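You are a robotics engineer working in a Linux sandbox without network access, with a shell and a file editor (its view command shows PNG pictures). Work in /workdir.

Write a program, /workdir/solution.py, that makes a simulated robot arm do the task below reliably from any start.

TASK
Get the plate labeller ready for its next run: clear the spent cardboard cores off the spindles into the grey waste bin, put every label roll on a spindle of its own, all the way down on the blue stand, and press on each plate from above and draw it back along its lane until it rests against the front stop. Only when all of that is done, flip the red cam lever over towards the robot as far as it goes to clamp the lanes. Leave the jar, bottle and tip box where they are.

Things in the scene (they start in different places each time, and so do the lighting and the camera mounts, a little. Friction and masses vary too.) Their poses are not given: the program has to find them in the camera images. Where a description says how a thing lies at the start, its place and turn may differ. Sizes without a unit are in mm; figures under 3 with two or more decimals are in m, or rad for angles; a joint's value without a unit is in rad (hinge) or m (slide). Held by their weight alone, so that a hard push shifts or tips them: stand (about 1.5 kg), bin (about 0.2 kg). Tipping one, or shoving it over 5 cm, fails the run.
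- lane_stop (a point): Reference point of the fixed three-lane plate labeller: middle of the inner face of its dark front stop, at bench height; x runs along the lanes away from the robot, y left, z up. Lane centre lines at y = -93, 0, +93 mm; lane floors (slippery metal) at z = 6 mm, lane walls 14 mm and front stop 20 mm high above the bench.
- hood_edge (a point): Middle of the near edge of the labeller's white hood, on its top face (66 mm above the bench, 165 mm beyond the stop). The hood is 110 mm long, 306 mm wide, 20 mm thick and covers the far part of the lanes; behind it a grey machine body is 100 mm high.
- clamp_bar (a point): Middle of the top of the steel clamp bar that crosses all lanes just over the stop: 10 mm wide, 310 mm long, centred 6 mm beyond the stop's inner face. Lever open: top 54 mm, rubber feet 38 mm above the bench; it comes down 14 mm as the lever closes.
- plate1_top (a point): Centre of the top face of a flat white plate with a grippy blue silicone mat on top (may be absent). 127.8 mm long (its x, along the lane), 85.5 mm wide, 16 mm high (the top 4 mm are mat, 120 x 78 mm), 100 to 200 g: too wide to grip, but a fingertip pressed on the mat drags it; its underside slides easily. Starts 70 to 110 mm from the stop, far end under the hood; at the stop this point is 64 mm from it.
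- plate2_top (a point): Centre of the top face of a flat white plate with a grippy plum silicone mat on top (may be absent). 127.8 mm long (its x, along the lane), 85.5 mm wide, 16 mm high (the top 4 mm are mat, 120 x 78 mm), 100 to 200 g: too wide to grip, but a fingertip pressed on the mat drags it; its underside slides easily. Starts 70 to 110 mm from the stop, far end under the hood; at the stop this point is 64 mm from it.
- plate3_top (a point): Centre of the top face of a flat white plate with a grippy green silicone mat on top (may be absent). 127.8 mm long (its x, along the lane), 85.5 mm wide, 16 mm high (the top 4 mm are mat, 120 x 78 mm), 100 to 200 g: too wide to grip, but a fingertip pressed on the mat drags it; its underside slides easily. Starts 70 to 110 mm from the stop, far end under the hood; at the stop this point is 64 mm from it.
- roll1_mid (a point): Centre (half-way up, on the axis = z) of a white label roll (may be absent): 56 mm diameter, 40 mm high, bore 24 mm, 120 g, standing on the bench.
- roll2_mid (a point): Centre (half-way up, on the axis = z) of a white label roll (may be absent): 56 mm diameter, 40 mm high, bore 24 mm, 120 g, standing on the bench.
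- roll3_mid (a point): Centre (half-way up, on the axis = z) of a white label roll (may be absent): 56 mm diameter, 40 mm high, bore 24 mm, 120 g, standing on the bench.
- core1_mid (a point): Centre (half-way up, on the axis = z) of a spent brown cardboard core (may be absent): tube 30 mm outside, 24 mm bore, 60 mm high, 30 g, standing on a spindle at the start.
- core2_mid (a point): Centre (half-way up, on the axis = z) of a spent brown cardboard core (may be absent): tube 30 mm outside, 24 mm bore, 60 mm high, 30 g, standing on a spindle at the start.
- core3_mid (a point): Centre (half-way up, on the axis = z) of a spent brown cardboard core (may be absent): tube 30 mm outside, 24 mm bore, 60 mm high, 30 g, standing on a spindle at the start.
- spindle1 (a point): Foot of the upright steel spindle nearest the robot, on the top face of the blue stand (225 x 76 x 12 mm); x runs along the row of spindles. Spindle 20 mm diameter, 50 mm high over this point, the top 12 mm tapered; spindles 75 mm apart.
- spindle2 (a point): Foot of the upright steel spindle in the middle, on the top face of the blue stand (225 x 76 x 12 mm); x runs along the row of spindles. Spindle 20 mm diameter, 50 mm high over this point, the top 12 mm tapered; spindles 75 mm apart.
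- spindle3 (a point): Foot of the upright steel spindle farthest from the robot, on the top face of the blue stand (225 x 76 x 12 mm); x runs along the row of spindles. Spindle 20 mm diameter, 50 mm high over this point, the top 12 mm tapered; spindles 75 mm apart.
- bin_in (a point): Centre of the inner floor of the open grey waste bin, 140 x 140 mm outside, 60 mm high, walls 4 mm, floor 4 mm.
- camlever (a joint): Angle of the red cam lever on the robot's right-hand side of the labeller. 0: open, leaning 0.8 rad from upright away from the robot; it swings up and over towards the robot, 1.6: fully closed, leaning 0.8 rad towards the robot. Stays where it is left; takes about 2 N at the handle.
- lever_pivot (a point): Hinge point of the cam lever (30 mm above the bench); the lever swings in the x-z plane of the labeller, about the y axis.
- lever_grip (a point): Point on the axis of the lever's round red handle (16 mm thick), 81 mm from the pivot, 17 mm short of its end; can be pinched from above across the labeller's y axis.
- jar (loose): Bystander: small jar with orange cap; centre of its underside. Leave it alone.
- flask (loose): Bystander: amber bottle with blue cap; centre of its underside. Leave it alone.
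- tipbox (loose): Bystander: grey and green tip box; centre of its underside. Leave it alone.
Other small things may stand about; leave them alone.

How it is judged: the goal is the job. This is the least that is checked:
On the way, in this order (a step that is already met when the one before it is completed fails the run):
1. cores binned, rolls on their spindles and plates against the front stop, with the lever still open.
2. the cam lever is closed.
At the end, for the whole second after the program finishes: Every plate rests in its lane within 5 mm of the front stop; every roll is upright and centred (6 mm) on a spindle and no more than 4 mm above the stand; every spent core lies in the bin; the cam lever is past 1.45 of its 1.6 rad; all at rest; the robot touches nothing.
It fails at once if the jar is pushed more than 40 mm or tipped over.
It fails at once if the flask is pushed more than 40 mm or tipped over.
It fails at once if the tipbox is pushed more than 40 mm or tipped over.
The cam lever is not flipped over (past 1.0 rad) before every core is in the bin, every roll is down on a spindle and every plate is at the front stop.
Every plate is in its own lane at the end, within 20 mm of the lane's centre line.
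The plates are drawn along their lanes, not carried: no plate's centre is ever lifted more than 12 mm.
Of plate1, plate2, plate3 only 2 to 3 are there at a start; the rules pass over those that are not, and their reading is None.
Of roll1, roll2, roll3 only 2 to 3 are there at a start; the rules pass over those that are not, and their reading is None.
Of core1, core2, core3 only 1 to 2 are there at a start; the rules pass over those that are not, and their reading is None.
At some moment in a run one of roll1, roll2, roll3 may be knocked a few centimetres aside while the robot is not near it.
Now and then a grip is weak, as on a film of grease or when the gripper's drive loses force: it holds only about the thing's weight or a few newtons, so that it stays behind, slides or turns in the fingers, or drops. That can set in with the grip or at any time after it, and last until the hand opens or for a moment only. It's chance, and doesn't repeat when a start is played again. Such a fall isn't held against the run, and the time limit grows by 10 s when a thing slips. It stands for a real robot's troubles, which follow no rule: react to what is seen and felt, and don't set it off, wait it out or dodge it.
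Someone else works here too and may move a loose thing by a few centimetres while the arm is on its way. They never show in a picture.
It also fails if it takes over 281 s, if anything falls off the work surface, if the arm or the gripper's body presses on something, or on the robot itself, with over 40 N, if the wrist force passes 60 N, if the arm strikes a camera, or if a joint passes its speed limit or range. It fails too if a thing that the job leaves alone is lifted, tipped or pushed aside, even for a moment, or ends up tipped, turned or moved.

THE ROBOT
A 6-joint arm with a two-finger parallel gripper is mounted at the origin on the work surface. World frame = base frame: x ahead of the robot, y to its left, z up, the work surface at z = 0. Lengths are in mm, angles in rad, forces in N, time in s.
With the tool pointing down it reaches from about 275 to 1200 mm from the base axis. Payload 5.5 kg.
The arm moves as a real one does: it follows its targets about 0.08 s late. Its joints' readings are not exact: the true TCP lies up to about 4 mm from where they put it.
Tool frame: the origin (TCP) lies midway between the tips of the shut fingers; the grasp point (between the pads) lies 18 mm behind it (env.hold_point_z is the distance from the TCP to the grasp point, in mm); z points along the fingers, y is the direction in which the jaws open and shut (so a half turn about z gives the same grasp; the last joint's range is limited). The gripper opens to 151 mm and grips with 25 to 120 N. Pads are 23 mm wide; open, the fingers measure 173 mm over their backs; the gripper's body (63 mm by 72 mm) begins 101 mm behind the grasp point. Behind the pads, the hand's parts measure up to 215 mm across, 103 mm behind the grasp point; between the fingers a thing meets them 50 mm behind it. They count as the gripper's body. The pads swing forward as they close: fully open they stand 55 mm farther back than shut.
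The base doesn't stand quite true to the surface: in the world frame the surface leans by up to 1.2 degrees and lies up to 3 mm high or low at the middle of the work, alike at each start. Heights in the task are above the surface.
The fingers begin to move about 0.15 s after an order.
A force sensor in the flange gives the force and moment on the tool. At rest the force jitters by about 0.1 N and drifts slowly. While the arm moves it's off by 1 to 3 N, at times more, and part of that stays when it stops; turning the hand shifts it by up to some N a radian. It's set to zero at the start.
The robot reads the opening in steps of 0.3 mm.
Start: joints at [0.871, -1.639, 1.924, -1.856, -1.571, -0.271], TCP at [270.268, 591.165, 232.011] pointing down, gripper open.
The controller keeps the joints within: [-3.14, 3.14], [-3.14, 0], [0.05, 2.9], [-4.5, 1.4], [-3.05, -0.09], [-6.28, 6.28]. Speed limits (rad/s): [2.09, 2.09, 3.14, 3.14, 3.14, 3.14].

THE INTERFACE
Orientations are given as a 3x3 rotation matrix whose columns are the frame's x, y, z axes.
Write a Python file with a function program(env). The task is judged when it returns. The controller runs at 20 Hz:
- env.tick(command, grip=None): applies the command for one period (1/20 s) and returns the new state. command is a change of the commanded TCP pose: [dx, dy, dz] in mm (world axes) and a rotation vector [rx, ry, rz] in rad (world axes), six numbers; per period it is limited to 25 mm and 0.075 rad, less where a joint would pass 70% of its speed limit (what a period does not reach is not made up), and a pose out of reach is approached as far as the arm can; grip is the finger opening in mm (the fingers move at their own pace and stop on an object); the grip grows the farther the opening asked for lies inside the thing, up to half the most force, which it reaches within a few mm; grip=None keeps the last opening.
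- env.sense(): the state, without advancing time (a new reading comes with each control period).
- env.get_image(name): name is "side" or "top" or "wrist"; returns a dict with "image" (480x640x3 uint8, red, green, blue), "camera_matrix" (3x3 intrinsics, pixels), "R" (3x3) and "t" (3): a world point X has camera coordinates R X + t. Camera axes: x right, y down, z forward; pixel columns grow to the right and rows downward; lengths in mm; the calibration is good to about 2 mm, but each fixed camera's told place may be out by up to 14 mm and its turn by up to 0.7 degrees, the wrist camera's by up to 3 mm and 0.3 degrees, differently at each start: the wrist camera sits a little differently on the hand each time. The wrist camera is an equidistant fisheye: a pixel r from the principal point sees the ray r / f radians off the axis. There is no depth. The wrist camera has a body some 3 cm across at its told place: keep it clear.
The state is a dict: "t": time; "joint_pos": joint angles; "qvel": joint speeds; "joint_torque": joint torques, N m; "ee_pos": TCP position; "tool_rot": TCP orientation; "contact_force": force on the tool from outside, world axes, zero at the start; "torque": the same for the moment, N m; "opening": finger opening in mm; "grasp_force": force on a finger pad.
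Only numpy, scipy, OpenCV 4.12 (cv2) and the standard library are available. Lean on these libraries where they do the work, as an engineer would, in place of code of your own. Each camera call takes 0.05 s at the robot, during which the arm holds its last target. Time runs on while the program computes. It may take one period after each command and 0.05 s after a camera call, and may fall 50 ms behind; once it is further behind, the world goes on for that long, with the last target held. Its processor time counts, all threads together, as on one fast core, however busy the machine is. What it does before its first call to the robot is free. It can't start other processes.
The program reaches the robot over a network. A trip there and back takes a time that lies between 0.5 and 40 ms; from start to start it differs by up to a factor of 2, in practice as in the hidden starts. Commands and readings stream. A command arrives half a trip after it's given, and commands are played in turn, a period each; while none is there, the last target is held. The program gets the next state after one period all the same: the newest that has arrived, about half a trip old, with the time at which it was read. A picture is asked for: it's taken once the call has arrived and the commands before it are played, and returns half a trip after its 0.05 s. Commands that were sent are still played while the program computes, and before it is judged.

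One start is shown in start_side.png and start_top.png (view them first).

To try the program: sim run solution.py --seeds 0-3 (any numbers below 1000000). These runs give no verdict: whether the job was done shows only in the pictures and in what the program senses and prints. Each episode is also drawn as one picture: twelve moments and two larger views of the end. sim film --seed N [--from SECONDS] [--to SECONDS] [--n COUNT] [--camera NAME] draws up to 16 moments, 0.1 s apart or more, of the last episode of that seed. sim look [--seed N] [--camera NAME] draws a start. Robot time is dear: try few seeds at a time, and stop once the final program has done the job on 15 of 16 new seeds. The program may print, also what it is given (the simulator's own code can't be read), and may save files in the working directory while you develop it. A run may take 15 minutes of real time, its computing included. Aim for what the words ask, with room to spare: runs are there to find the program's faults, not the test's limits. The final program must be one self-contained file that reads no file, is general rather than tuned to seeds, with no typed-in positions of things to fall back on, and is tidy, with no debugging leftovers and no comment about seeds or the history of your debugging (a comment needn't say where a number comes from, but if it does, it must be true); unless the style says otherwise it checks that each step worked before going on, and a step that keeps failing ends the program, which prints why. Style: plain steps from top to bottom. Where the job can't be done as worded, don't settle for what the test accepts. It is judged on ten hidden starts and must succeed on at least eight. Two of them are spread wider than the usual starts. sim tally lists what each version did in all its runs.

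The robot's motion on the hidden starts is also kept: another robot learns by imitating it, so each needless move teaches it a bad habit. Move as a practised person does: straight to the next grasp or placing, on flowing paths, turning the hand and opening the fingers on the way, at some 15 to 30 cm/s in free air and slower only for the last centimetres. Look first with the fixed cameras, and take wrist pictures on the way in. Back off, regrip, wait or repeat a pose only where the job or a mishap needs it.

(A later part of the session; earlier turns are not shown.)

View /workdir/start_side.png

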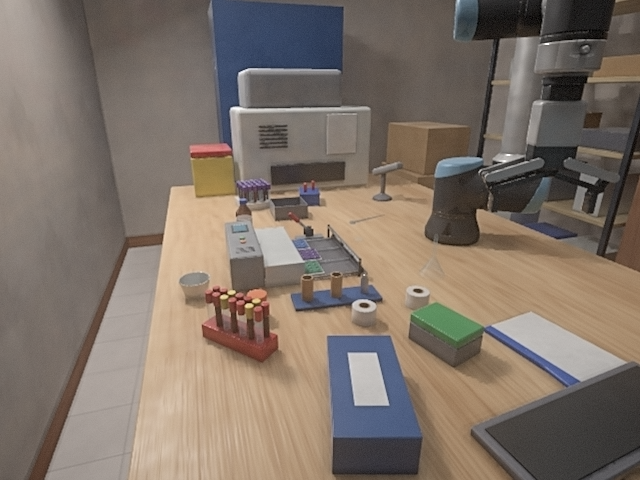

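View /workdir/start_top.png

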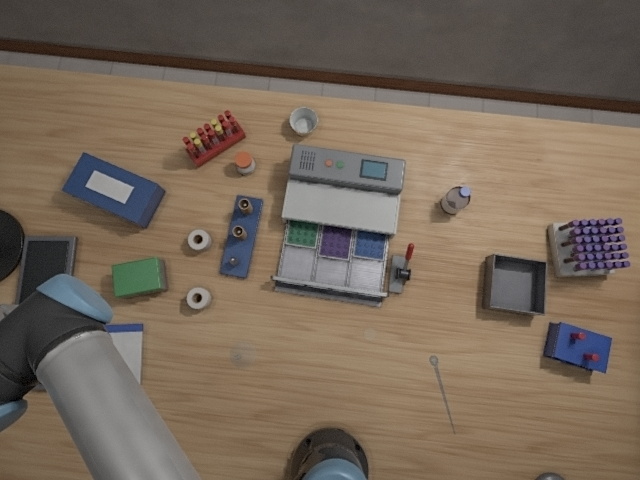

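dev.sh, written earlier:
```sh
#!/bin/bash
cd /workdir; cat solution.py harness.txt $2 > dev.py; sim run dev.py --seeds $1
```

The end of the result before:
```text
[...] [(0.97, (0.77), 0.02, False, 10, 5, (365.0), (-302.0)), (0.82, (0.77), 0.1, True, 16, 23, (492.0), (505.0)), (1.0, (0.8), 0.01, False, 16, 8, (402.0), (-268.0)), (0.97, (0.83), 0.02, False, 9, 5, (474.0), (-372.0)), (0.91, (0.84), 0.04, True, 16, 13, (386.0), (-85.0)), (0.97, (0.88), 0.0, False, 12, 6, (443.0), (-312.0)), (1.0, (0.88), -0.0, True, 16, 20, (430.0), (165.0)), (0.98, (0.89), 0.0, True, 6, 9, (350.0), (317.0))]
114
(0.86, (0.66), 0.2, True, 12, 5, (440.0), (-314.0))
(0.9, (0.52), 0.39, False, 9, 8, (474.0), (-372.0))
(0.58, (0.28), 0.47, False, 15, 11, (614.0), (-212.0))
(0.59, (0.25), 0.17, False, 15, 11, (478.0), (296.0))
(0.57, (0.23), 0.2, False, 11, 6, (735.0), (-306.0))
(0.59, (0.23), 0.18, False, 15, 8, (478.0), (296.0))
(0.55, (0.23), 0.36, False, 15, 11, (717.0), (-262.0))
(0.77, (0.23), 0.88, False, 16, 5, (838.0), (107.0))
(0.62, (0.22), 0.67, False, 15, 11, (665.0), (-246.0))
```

```bash
cd /workdir && sed -n 1,560p solution.py
```

```bash
cd /workdir && sed -n '561,$p' solution.py
```

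```bash
cd /workdir && cat dev.sh harness.txt faults.txt f1.txt ed.py show.py rp.py t11.py; sim tally
```

```text
"""Get the plate labeller ready: bin the spent cores, load the rolls, draw the plates, close the lever.

Units are mm, rad, N and s. A pose is [x, y, z, yaw], with z the height of the bench under the thing.
"""
import cv2
import numpy as np
from scipy.optimize import least_squares, linear_sum_assignment
from scipy.spatial.transform import Rotation

cv2.setNumThreads(1)

PERIOD = 0.05
FAST, CREEP, ACCELERATION, TURN_RATE = 280.0, 9.0, 900.0, 0.9
NEAREST = 320.0    # the hand keeps at least this far from the base axis when it has the choice
MISHAPS = 8    # how many failed tries a step may take
UP = np.array([0.0, 0.0, 1.0])

STAND_TOP, SPINDLE_TOP, SPINDLES = 12.0, 62.0, (-75.0, 0.0, 75.0)
CORE_WIDTH, CORE_HEIGHT, CORE_HANG = 30.0, 60.0, 36.0    # hang: how far a held thing ends below the TCP
ROLL_WIDTH, ROLL_HEIGHT, ROLL_HANG = 56.0, 40.0, 8.0
BIN_FLOOR, BIN_RIM = 4.0, 60.0
LANES, MAT_TOP, HOOD_EDGE, HOOD_TOP = (93.0, 0.0, -93.0), 22.0, 165.0, 66.0
PIVOT = np.array([70.0, -192.0, 30.0])    # the lever's hinge in the labeller's own frame
LEVER_LEAN, GRIP_RADIUS, HANDLE_RADIUS = 0.8, 81.0, 73.0
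BYSTANDER_TOP = 145.0    # taken for anything that is not part of the job


class Failed(Exception):
    """A step cannot be done; the message says why."""


# ---------------------------------------------------------------- geometry

def norm(vector):
    return np.linalg.norm(vector, axis=-1)


def apart(a, b):
    """Distance between two places, seen from above."""
    return norm(np.asarray(a)[..., :2] - np.asarray(b)[..., :2])


def level(place, z):
    return np.array([place[0], place[1], z])


def bench(place):
    """The point on the bench under a place. The bench's lean in the robot's frame was measured by touch."""
    return level(place, 3.3 - 0.008 * place[0] + 0.0095 * place[1])


def on_bench(pose):
    return np.r_[bench(pose), pose[3]]


def turned(yaw):
    c, s = np.cos(yaw), np.sin(yaw)
    return np.array([[c, -s, 0.0], [s, c, 0.0], [0.0, 0.0, 1.0]])


def at(pose, points):
    """World position of points given in the frame of a pose."""
    return np.asarray(points, float) @ turned(pose[3]).T + pose[:3]


def within(pose, points):
    """Position of world points in the frame of a pose."""
    return (np.asarray(points, float) - pose[:3]) @ turned(pose[3])


def down(yaw):
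    """Tool pointing down with its x axis, the camera's side, along yaw."""
    return Rotation.from_euler("xz", [np.pi, yaw])


def grid(half_x, half_y, cell, z=0.0):
    xs, ys = (cell * np.arange(-round(half / cell), round(half / cell) + 1) for half in (half_x, half_y))
    x, y = np.meshgrid(xs, ys, indexing="ij")
    return np.dstack([x, y, np.full_like(x, z)])


def beyond_box(points, half_x, half_y):
    """How far points lie outside a box about the origin (negative inside)."""
    return np.maximum(abs(points[..., 0]) - half_x, abs(points[..., 1]) - half_y)


def block(pose, x, y, half_x, half_y, top, rounding=0.0):
    """An upright box about (x, y) in the frame of a pose; one that is all rounding is a cylinder."""
    return [*at(pose, [x, y, 0])[:2], pose[3], half_x, half_y, rounding, top]


def beyond_blocks(points, blocks):
    """How far each point lies outside each block, seen from above."""
    x, y, yaw, half_x, half_y, rounding, _ = np.transpose(blocks)
    dx, dy = points[..., :1] - x, points[..., 1:2] - y
    along = abs(dx * np.cos(yaw) + dy * np.sin(yaw)) - half_x
    across = abs(dy * np.cos(yaw) - dx * np.sin(yaw)) - half_y
    return np.hypot(along.clip(0), across.clip(0)) + np.maximum(along, across).clip(None, 0) - rounding


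def hand_points(opening):
    """Outermost points of the pads, knuckles, body and camera, in the tool frame."""
    setback = 80 - np.sqrt(80 ** 2 - (opening / 2) ** 2)    # the fingers swing back on 80 mm links
    parts = [(12, opening / 2 + 1, setback), (12, opening / 2 + 11, setback), (29, opening / 2 + 8, setback + 52),
             (29, opening / 2 + 32, setback + 54), (32, 36, 119), (40, 45, 200)]
    return np.array([[i * x, j * y, -z] for x, y, z in parts for i in (-1, 0, 1) for j in (-1, 1)] + [[100, 25, -210]])


def rounded(corners, radius):
    """Evenly spaced points along a polyline whose corners are rounded off."""
    points = [corners[0]]
    u = np.linspace(0, 1, 40)[:, None]
    for i in range(1, len(corners) - 1):
        corner = corners[i]
        ends = []
        for j in (i - 1, i + 1):
            leg = corners[j] - corner
            share = 1.0 if j in (0, len(corners) - 1) else 0.5
            ends.append(corner + leg * min(radius / max(norm(leg), 1e-6), share))
        points.extend((1 - u) ** 2 * ends[0] + 2 * u * (1 - u) * corner + u ** 2 * ends[1])
    points = np.array(points + [corners[-1]])
    run = np.r_[0, np.cumsum(norm(np.diff(points, axis=0)) + 1e-6)]
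    even = np.linspace(0, run[-1], max(int(run[-1] / 2), 8))
    return even, np.column_stack([np.interp(even, run, axis) for axis in points.T])


# ---------------------------------------------------------------- pictures

def ramp(value, low, high):
    return np.clip((value - low) / (high - low), 0, 1)


def ratio(rgb, a, b):
    """Log ratio of two colour channels: the same in light and in shadow."""
    return np.log((rgb[..., a] + 8) / (rgb[..., b] + 8))


def unlike_wood(rgb):
    return ramp(ratio(rgb, 2, 0), -0.24, -0.12)


def grey(rgb):
    return unlike_wood(rgb) * ramp(ratio(rgb, 2, 0), 0.35, 0.25) * ramp(abs(ratio(rgb, 1, 0)), 0.25, 0.15)


def white(rgb):
    return grey(rgb) * ramp(rgb[..., 1], 55, 85)


def blue(rgb):
    return ramp(ratio(rgb, 2, 0), 0.06, 0.18) * ramp(ratio(rgb, 1, 0), -0.2, -0.1)


def red(rgb):
    return ramp(ratio(rgb, 0, 1), 0.28, 0.42)


def brownness(rgb):
    """About 0.35 for the wood, a little more for a core, and 0.2 for all that is not brown."""
    return np.where(red(rgb) > 0.8, 0.2, ratio(rgb, 0, 2).clip(0.2, 0.55))


def mat_colour(rgb):
    """Strength of any of the mats' colours: green, plum or blue."""
    return np.maximum(np.maximum(ratio(rgb, 1, 0), ratio(rgb, 2, 1)), ratio(rgb, 2, 0))


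class View:
    """A picture with its camera model; shift corrects the camera's told place."""

    def __init__(self, shot, fisheye, shift):
        self.image = cv2.GaussianBlur(shot["image"].astype(np.float32), (3, 3), 0.6)
        self.matrix, self.axes, self.fisheye = shot["camera_matrix"], shot["R"], fisheye
        self.eye = shift - shot["R"].T @ shot["t"]

    def project(self, points):
        ray = (points - self.eye) @ self.axes.T
        off_axis = np.hypot(ray[..., 0], ray[..., 1]) + 1e-9
        scale = np.arctan2(off_axis, ray[..., 2]) / off_axis if self.fisheye else 1 / ray[..., 2]
        return ray[..., :2] * scale[..., None] * np.diag(self.matrix)[:2] + self.matrix[:2, 2]

    def covers(self, points):
        pixels = self.project(points)
        return np.all((pixels > 1) & (pixels < np.array(self.image.shape[1::-1]) - 2), axis=-1)

    def shows(self, points):
        """Whether points are in the picture and not behind the hand."""
        column, row = np.moveaxis(self.project(points), -1, 0)
        return self.covers(points) & ~(self.fisheye & (row > 243) & (abs(column - 265) < 190))

    def at_height(self, point, z):
        """The point at height z that is seen in the same direction."""
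        return self.eye + (point - self.eye) * (z - self.eye[2]) / (point[2] - self.eye[2])

    def colours(self, points):
        """Colours at a 2-d array of world points; beyond the picture's border they read as bare wood."""
        pixels = self.project(points).astype(np.float32)
        return cv2.remap(self.image, pixels, None, cv2.INTER_LINEAR, borderValue=(150, 128, 102))


def mean_under(picture, mask):
    return cv2.filter2D(picture, -1, (mask / mask.sum()).astype(np.float32))


def find_box(seen, points, half_x, half_y, yaws):
    """Score, place and yaw of the box that best matches a colour map sampled at a grid of points."""
    cell, size = apart(points[0, 0], points[0, 1]), np.hypot(half_x, half_y) + 20
    matches = []
    for yaw in yaws:
        beyond = beyond_box(grid(size, size, cell) @ turned(yaw), half_x, half_y)
        inner, rim = beyond < 0, (beyond > 0) & (beyond < 20)
        kernel = (inner / inner.sum() - rim / rim.sum()).astype(np.float32)
        _, score, _, (column, row) = cv2.minMaxLoc(cv2.filter2D(seen, -1, kernel, borderType=cv2.BORDER_CONSTANT))
        matches.append((score, points[row, column], yaw))
    return max(matches, key=lambda match: match[0])


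def find_rings(view, points, apart_from_white):
    """Centres of the white rings, the size of a roll's face, on a level grid of points."""
    seen = white(view.colours(points))
    radius = norm(grid(46, 46, apart(points[0, 0], points[0, 1])))
    bore, face, around = radius < 11, (radius > 16) & (radius < 26), (radius > 36) & (radius < 46)
    score = mean_under(seen, face) - np.maximum(mean_under(seen, bore), 0.6 * apart_from_white * mean_under(seen, around))
    count, labels = cv2.connectedComponents((score > 0.72).astype(np.uint8))
    return [points[labels == label].mean(axis=0) for label in range(1, count)]


def find_patch(seen, points, allowed, half_x, half_y, yaws):
    """Score, place and yaw of the rectangle that stands out best from a colour map by its weakest side."""
    cell = apart(points[0, 0], points[0, 1])
    seen = cv2.GaussianBlur(seen, (0, 0), 2.5 / cell)

    def sampled(offsets):
        return np.mean([np.roll(seen, -np.rint(offset[:2] / cell).astype(int), (0, 1)) for offset in offsets], axis=0)

    sides = box_outline(half_x, half_y, 0, DARK)[2::4].reshape(4, -1, 9)
    contrasts = [[sampled((side[:, :3] - 4 * side[:, 3:6]) @ turned(yaw).T) - sampled((side[:, :3] + 4 * side[:, 3:6]) @ turned(yaw).T)
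                  for side in sides] for yaw in yaws]
    weakest = np.min(contrasts, axis=1) * allowed
    _, row, column = np.unravel_index(weakest.argmax(), weakest.shape)
    rivals = (weakest >= 0.7 * weakest.max()) & (apart(points, points[row, column]) < 8)
    turn, row, column = np.unravel_index((np.sum(contrasts, axis=1) * rivals).argmax(), weakest.shape)
    return weakest.max(), points[row, column], yaws[turn]


# An outline is an array with a row per edge point: position, outward direction, and the weights
# of the colour mix that is higher on the inside of that edge.
ON_WOOD, BLUE_ON_WOOD, BRIGHT, DARK = (-1, 0, 1.5), (-1, 0, 1), (0.7, 0, 0), (-0.5, -0.5, 0)


def edge(start, end, z, outward, mix, count=16):
    places = np.linspace(start, end, count + 2)[1:-1]
    return np.array([[*place, z, *outward, 0, *mix] for place in places])


def box_outline(half_x, half_y, z, mix):
    ends = [edge((s * half_x, -half_y), (s * half_x, half_y), z, (s, 0), mix) for s in (-1, 1)]
    sides = [edge((-half_x, s * half_y), (half_x, s * half_y), z, (0, s), mix) for s in (-1, 1)]
    return np.vstack(ends + sides)


def circle(radius, z, outward, mix, count=32):
    spokes = [np.array([np.cos(a), np.sin(a)]) for a in np.linspace(0, 2 * np.pi, count, endpoint=False)]
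    return np.array([[*(radius * spoke), z, *(outward * spoke), 0, *mix] for spoke in spokes])


STAND_OUTLINE = box_outline(112.2, 37.7, STAND_TOP, BLUE_ON_WOOD)
BIN_OUTLINE = box_outline(70, 70, BIN_RIM, BLUE_ON_WOOD)
ROLL_OUTLINE = np.vstack([circle(27.3, ROLL_HEIGHT, 1, ON_WOOD, 48), circle(13.8, ROLL_HEIGHT, -1, ON_WOOD, 16)])
HELD_ROLL_OUTLINE = ROLL_OUTLINE[(abs(ROLL_OUTLINE[:, 1]) < 20)]    # the fingers hide its sides
HOOD_OUTLINE = np.vstack([edge((HOOD_EDGE, -135), (HOOD_EDGE, 135), HOOD_TOP, (-1, 0), BRIGHT, 36)]
                         + [edge((HOOD_EDGE, s * 151.7), (275, s * 151.7), HOOD_TOP, (0, s), ON_WOOD) for s in (-1, 1)])
OPEN_PADS_OUTLINE = np.vstack([edge((-10, s * 75.5), (11, s * 75.5), 57.3, (0, -s), DARK, 8) for s in (-1, 1)]
                              + [edge((11.1, s * 78), (11.1, s * 84), 57.3, (1, 0), DARK, 5) for s in (-1, 1)])


def fit_outline(view, outline, guess, spread, reach):
    """Refine a pose so that the outline lies on the picture's edges, looked for within reach of it.

    Spread is how far each number of the guess may be out. Also returns the share of the outline found.
    """
    pose, spread = np.array(guess, float), np.array(spread, float)
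    spots, outward, mix = outline[:, :3], outline[:, 3:6], outline[:, 6:]
    rows = np.arange(len(outline))
    pixel = norm(view.eye - pose[:3]) / view.matrix[0, 0]
    for span in (reach, max(reach / 2, 3 * pixel), 3 * pixel):
        offsets = np.arange(-span - pixel, span + pixel, pixel / 2)
        probes = at(pose, spots[:, None] + offsets[:, None] * outward[:, None])
        profile = np.einsum("ijk,ik->ij", view.colours(probes), mix)
        fall = profile[:, :-2] - profile[:, 2:]
        peak = fall[:, 1:-1].argmax(axis=1) + 1
        before, top, after = (fall[rows, peak + i] for i in (-1, 0, 1))
        offset = offsets[peak + 1] + pixel / 4 * np.clip((before - after) / (before - 2 * top + after - 1e-6), -1, 1)
        clear = (top > max(4, 0.35 * np.percentile(top, 80))) & view.covers(probes).all(axis=1)
        found = view.project(at(pose, spots + offset[:, None] * outward))
        along = view.project(at(pose, spots + np.cross(outward, UP))) - view.project(at(pose, spots))
        across = along[:, ::-1] * [1, -1] / norm(along)[:, None]

        def misses(trial):
            return np.sum((view.project(at(trial, spots)) - found) * across, axis=1)[clear]

        def costs(trial):
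            miss, soft = misses(trial), span / pixel / 5
            return np.r_[np.sign(miss) * soft * np.sqrt(np.log1p((miss / soft) ** 2)), (trial - guess) / spread]

        pose = least_squares(costs, pose, method="lm", x_scale=spread, ftol=1e-3).x
    return pose, np.sum(abs(misses(pose)) < max(1, 1 / pixel)) / len(outline)


def fit_on_bench(view, outline, guess, wall, reach):
    """Fit a thing that stands on the bench. Its edges that face the camera show lower, by the wall seen there."""
    guess = on_bench(guess)
    seen = outline.copy()
    seen[np.sum((within(guess, view.eye) - outline[:, :3]) * outline[:, 3:6], axis=1) > 0, 2] -= wall
    pose, share = fit_outline(view, seen, guess, (reach, reach, 0.01, 0.1), reach)
    return on_bench(pose), share


# ---------------------------------------------------------------- the robot

class Robot:
    """Smooth moves, guarded moves, the gripper and the cameras."""

    def __init__(self, env):
        self.env = env
        self.state = env.sense()
        self.pos = np.array(self.state["ee_pos"], float)
        self.rot = Rotation.from_matrix(self.state["tool_rot"])
        self.home = self.pos.copy()
        self.velocity = np.zeros(3)
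        self.forces = [self.state["contact_force"]]
        self.ordered = self.state["opening"]
        self.top_shift, self.wrist_shift = np.zeros(3), np.zeros(3)
        self.camera_rot, self.camera_pos = Rotation.identity(), np.zeros(3)

    def calibrate_wrist_camera(self):
        """Find where the camera really sits on the hand from its view of the wide open pads."""
        shot = self.env.get_image("wrist")
        told = View(shot, True, np.zeros(3))
        seen, share = fit_outline(told, OPEN_PADS_OUTLINE, np.r_[self.pos, self.yaw()], (3, 3, 3, 1e-4), 5)
        if share > 0.5:
            self.wrist_shift = self.rot.inv().apply(self.pos - seen[:3])
        self.camera_rot = Rotation.from_matrix(shot["R"]) * self.rot
        self.camera_pos = self.rot.inv().apply(told.eye - self.pos) + self.wrist_shift

    def look(self):
        """Take a wrist picture; the view also tells where the TCP was at that moment."""
        shot = self.env.get_image("wrist")
        rot = Rotation.from_matrix(shot["R"]).inv() * self.camera_rot
        view = View(shot, True, rot.apply(self.wrist_shift))
        view.tcp = view.eye - rot.apply(self.camera_pos)
        return view

    def look_from_top(self):
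        return View(self.env.get_image("top"), False, self.top_shift)

    def yaw(self):
        x, y, _ = self.rot.apply([1, 0, 0])
        return np.arctan2(y, x)

    def force(self, periods=1):
        return np.mean(self.forces[-periods:], axis=0)

    def step(self, pos, rot=None, opening=None):
        rot = self.rot if rot is None else rot
        self.ordered = self.ordered if opening is None else opening
        self.state = self.env.tick(np.r_[pos - self.pos, (rot * self.rot.inv()).as_rotvec()], opening)
        self.forces.append(self.state["contact_force"])
        self.velocity = (pos - self.pos) / PERIOD
        self.pos, self.rot = np.array(pos, float), rot

    def brake(self):
        while (speed := norm(self.velocity)) > 0:
            self.step(self.pos + self.velocity * max(1 - 2 * ACCELERATION * PERIOD / speed, 0) * PERIOD)

    def move(self, *points, rot=None, opening=None, speed=FAST, ease=(), arrive=0.0, short=0.0, radius=45.0, until=None):
        """Flow through the points. Returns False if until() cut the move off.

        Ease holds pairs of a distance from the end and the speed kept to from there on. The move ends at
        speed arrive, and short of the last point by short, so that the next one can carry on from it.
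        """
        start_speed = norm(self.velocity)
        corners = [self.pos]
        if start_speed > 30:
            corners.append(self.pos + self.velocity * min(0.1, norm(points[0] - self.pos) / 3 / start_speed))
        corners += [point for point in points[:-1] if norm(point - self.pos) > 1] + [points[-1]]
        run, path = rounded(corners, radius)
        bend = norm(np.gradient(np.gradient(path, run, axis=0), run, axis=0))
        end = max(np.searchsorted(run, run[-1] - short, "right"), 4)
        run, path, bend = run[:end], path[:end], bend[:end]

        first = self.rot
        turn = np.zeros(3) if rot is None else (rot * first.inv()).as_rotvec()
        speed = min(speed, TURN_RATE * run[-1] / max(norm(turn), 1e-6))
        limits = np.sqrt(1.3 * ACCELERATION / (bend + 1e-9)).clip(50).clip(None, speed)
        for distance, slow in ease:
            limits = np.where(run > run[-1] - distance, np.minimum(limits, slow), limits)
        limits[0], limits[-1] = min(start_speed, speed), min(arrive, speed)
        gain = 2 * ACCELERATION * run
        squared = np.minimum.accumulate(limits ** 2 - gain) + gain
        squared = np.minimum.accumulate((squared + gain)[::-1])[::-1] - gain
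        speeds = np.sqrt(squared.clip(0))
        times = np.r_[0, np.cumsum(2 * np.diff(run) / (speeds[1:] + speeds[:-1] + 1e-9))]

        count = max(round(times[-1] / PERIOD), 1)
        for u in np.linspace(0, 1, count + 1)[1:]:
            pos = np.array([np.interp(u * times[-1], times, axis) for axis in path.T])
            leaving = self.pos[2] < pos[2] < path[0, 2] + 35    # the fingers wait until they are off the last thing
            self.step(pos, Rotation.from_rotvec(turn * u * u * (3 - 2 * u)) * first, None if leaving else opening)
            if until and until():
                return False
        if not arrive:
            self.velocity = np.zeros(3)
        return True

    def travel(self, goal, height, **how):
        """Rise to a height, cross over and come down on the goal."""
        height = max(height, goal[2])
        rise = [level(self.pos, height)] if self.pos[2] < height - 10 else []
        return self.move(*rise, level(goal, height), goal, **how)

    def felt(self, force):
        """Whether something pushes up on the tool; the reading drifts, so it is compared with a moment ago."""
        return self.forces[-1][2] - np.median([past[2] for past in self.forces[-8:-1]]) > force

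    def ease_off(self):
        self.step(level(self.pos, self.state["ee_pos"][2] - 0.3))
        self.velocity = np.zeros(3)

    def lower(self, goal, straight, until=lambda: False, radius=12.0, **how):
        """Come down on the goal, straight down for the last part. Returns False if blocked or cut off."""
        entry = goal + min(straight + radius, self.pos[2] - goal[2]) * UP
        if self.move(entry, goal, radius=radius, until=lambda: self.felt(12) or until(), **how):
            return True
        if self.felt(12):
            self.ease_off()
        self.brake()
        return False

    def touch_down(self, depth):
        """Creep down by at most depth, until something is felt. Returns whether it was."""
        for period in range(round(depth / CREEP / PERIOD)):
            self.step(self.pos - CREEP * PERIOD * UP)
            if self.felt(2.5 if period > 2 else 6):
                self.ease_off()
                return True
        return False

    def set_fingers(self, opening):
        """Order an opening and wait until the fingers have got there or stopped on something."""
        closing = opening < self.state["opening"]
        for _ in range(25):
            self.step(self.pos, opening=opening)
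            if abs(self.state["opening"] - opening) < 4 or closing and self.state["grasp_force"] > 20:
                return

    def grip(self, width):
        """Close firmly on a thing of a known width; returns whether it is there."""
        self.set_fingers(width - 16)
        self.step(self.pos)
        return not self.lost() and self.state["opening"] < width + 6

    def lost(self):
        return self.state["opening"] < self.ordered + 5

    def weak(self):
        return self.lost() or self.state["grasp_force"] < 25


# ---------------------------------------------------------------- the scene

class Scene:
    """What is known of the bench: found in the top picture, then kept up to date from the wrist."""

    def __init__(self, view):
        self.area = grid(400, 680, 4.0) + [580, 0, 0]
        coarse = self.area[::2, ::2]
        rgb = view.colours(coarse + 40 * UP)

        score, middle, yaw = find_box(unlike_wood(rgb), coarse, 200, 150, np.arange(-0.6, 0.61, 0.1))
        guess = np.r_[at(np.r_[middle, yaw], [-176, 0, 0]), yaw]
        self.labeller, share = fit_on_bench(view, HOOD_OUTLINE, guess, 20, 24)
        if score < 0.45 or share < 0.35:
            raise Failed("the labeller is not in the top picture")
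        self.gaps = {lane: gap for lane in LANES if (gap := self.plate_gap(view, lane)) is not None}

        score, middle, yaw = find_box(blue(rgb), coarse, 112, 38, np.arange(-1.5, 1.6, 0.1))
        self.stand, share = fit_on_bench(view, STAND_OUTLINE, np.r_[middle, yaw], 5, 18)
        if score < 0.35 or share < 0.45:
            raise Failed("the stand is not in the top picture")
        self.cores = [index for index in range(len(SPINDLES)) if self.has_core(view, index)]
        self.binned = 0

        elsewhere = beyond_box(within(self.labeller, coarse) - [170, 0, 0], 215, 165) > 0
        score, middle, yaw = find_box(grey(rgb) * elsewhere, coarse, 74, 74, np.arange(-0.75, 0.8, 0.15))
        self.bin = np.r_[middle, yaw]
        if score < 0.5:
            raise Failed("the bin is not in the top picture")
        self.see_bin(view)

        self.rolls, self.loaded = [], []
        self.see_rolls(view, self.area)
        self.map_bystanders(view)
        self.first_view, self.first_rolls = view, [roll.copy() for roll in self.rolls]

    def map_bystanders(self, view):
        """Map the distance to whatever is neither bare bench nor part of the job."""
        rgb = view.colours(self.area + 25 * UP)
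        mask = (unlike_wood(rgb) > 0.9) | (red(rgb) > 0.4)
        mask[mask] = beyond_blocks(self.area[mask], self.blocks()).min(axis=1) > 17
        mask = cv2.morphologyEx(mask.astype(np.uint8), cv2.MORPH_OPEN, np.ones((3, 3)))
        self.bystanders = 4 * cv2.distanceTransform(1 - mask, cv2.DIST_L2, 5)

    def shift(self, by):
        """Move everything placed by the top camera, once its error is known."""
        self.area = self.area + by
        self.first_view.eye += by
        for place in (self.labeller, self.bin, *self.rolls, *self.first_rolls):
            place[:3] = bench(place[:3] + by)

    # ---- where things are

    def spindle(self, index):
        return bench(at(self.stand, [SPINDLES[index], 0, 0])) + STAND_TOP * UP

    def floors(self):
        """The level tops that a dropped thing can come to rest on."""
        return [block(self.labeller, 70, 0, 95, 144, 6), block(self.labeller, 220, 0, 55, 153, HOOD_TOP),
                block(self.labeller, 320, 0, 45, 153, 100), block(self.stand, 0, 0, 112, 38, STAND_TOP),
                block(self.bin, 0, 0, 70, 70, BIN_FLOOR),
                *(block(self.labeller, gap + 64, lane, 64, 43, MAT_TOP) for lane, gap in self.gaps.items())]

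    def blocks(self, without=None):
        """The shapes of everything that belongs to the job, but for one roll."""
        x, y, _ = PIVOT
        return [*self.floors(),
                block(self.labeller, -6, 0, 6, 144, 20), block(self.labeller, 6, 0, 5, 157, 54),
                *(block(self.labeller, 82, wall, 82, 2, 14) for wall in (-139.5, -46.5, 46.5, 139.5)),
                block(self.labeller, x, y + 12, 48, 18, 12), block(self.labeller, x, y, 16, 18, 45),
                block(self.labeller, x + 40, y, 25, 0, 125, 9),
                *(block(self.bin, 68 * i, 68 * j, 70 - 68 * abs(i), 70 - 68 * abs(j), BIN_RIM)
                  for i, j in ((1, 0), (-1, 0), (0, 1), (0, -1))),
                *(block(self.stand, along, 0, 0, 0, SPINDLE_TOP, 10) for along in SPINDLES),
                *(block(self.stand, SPINDLES[i], 0, 0, 0, STAND_TOP + CORE_HEIGHT, 15) for i in self.cores),
                *(block(self.stand, SPINDLES[i], 0, 0, 0, STAND_TOP + ROLL_HEIGHT, 28) for i in self.loaded),
                *(block(np.r_[roll, 0], 0, 0, 0, 0, ROLL_HEIGHT, 28) for roll in self.rolls if roll is not without)]

    def ground(self, place):
        """The point under a place on the bench, or on what stands on the bench there."""
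        floors = np.array(self.floors())
        return bench(place) + floors[beyond_blocks(place, floors) < 0, -1].max(initial=0) * UP

    def foot(self, view, point, height):
        """Where a thing rests that is seen at a point, height above its foot."""
        foot = bench(point)
        for _ in range(3):
            foot = self.ground(view.at_height(point, foot[2] + height))
        return foot

    def from_bystanders(self, points):
```

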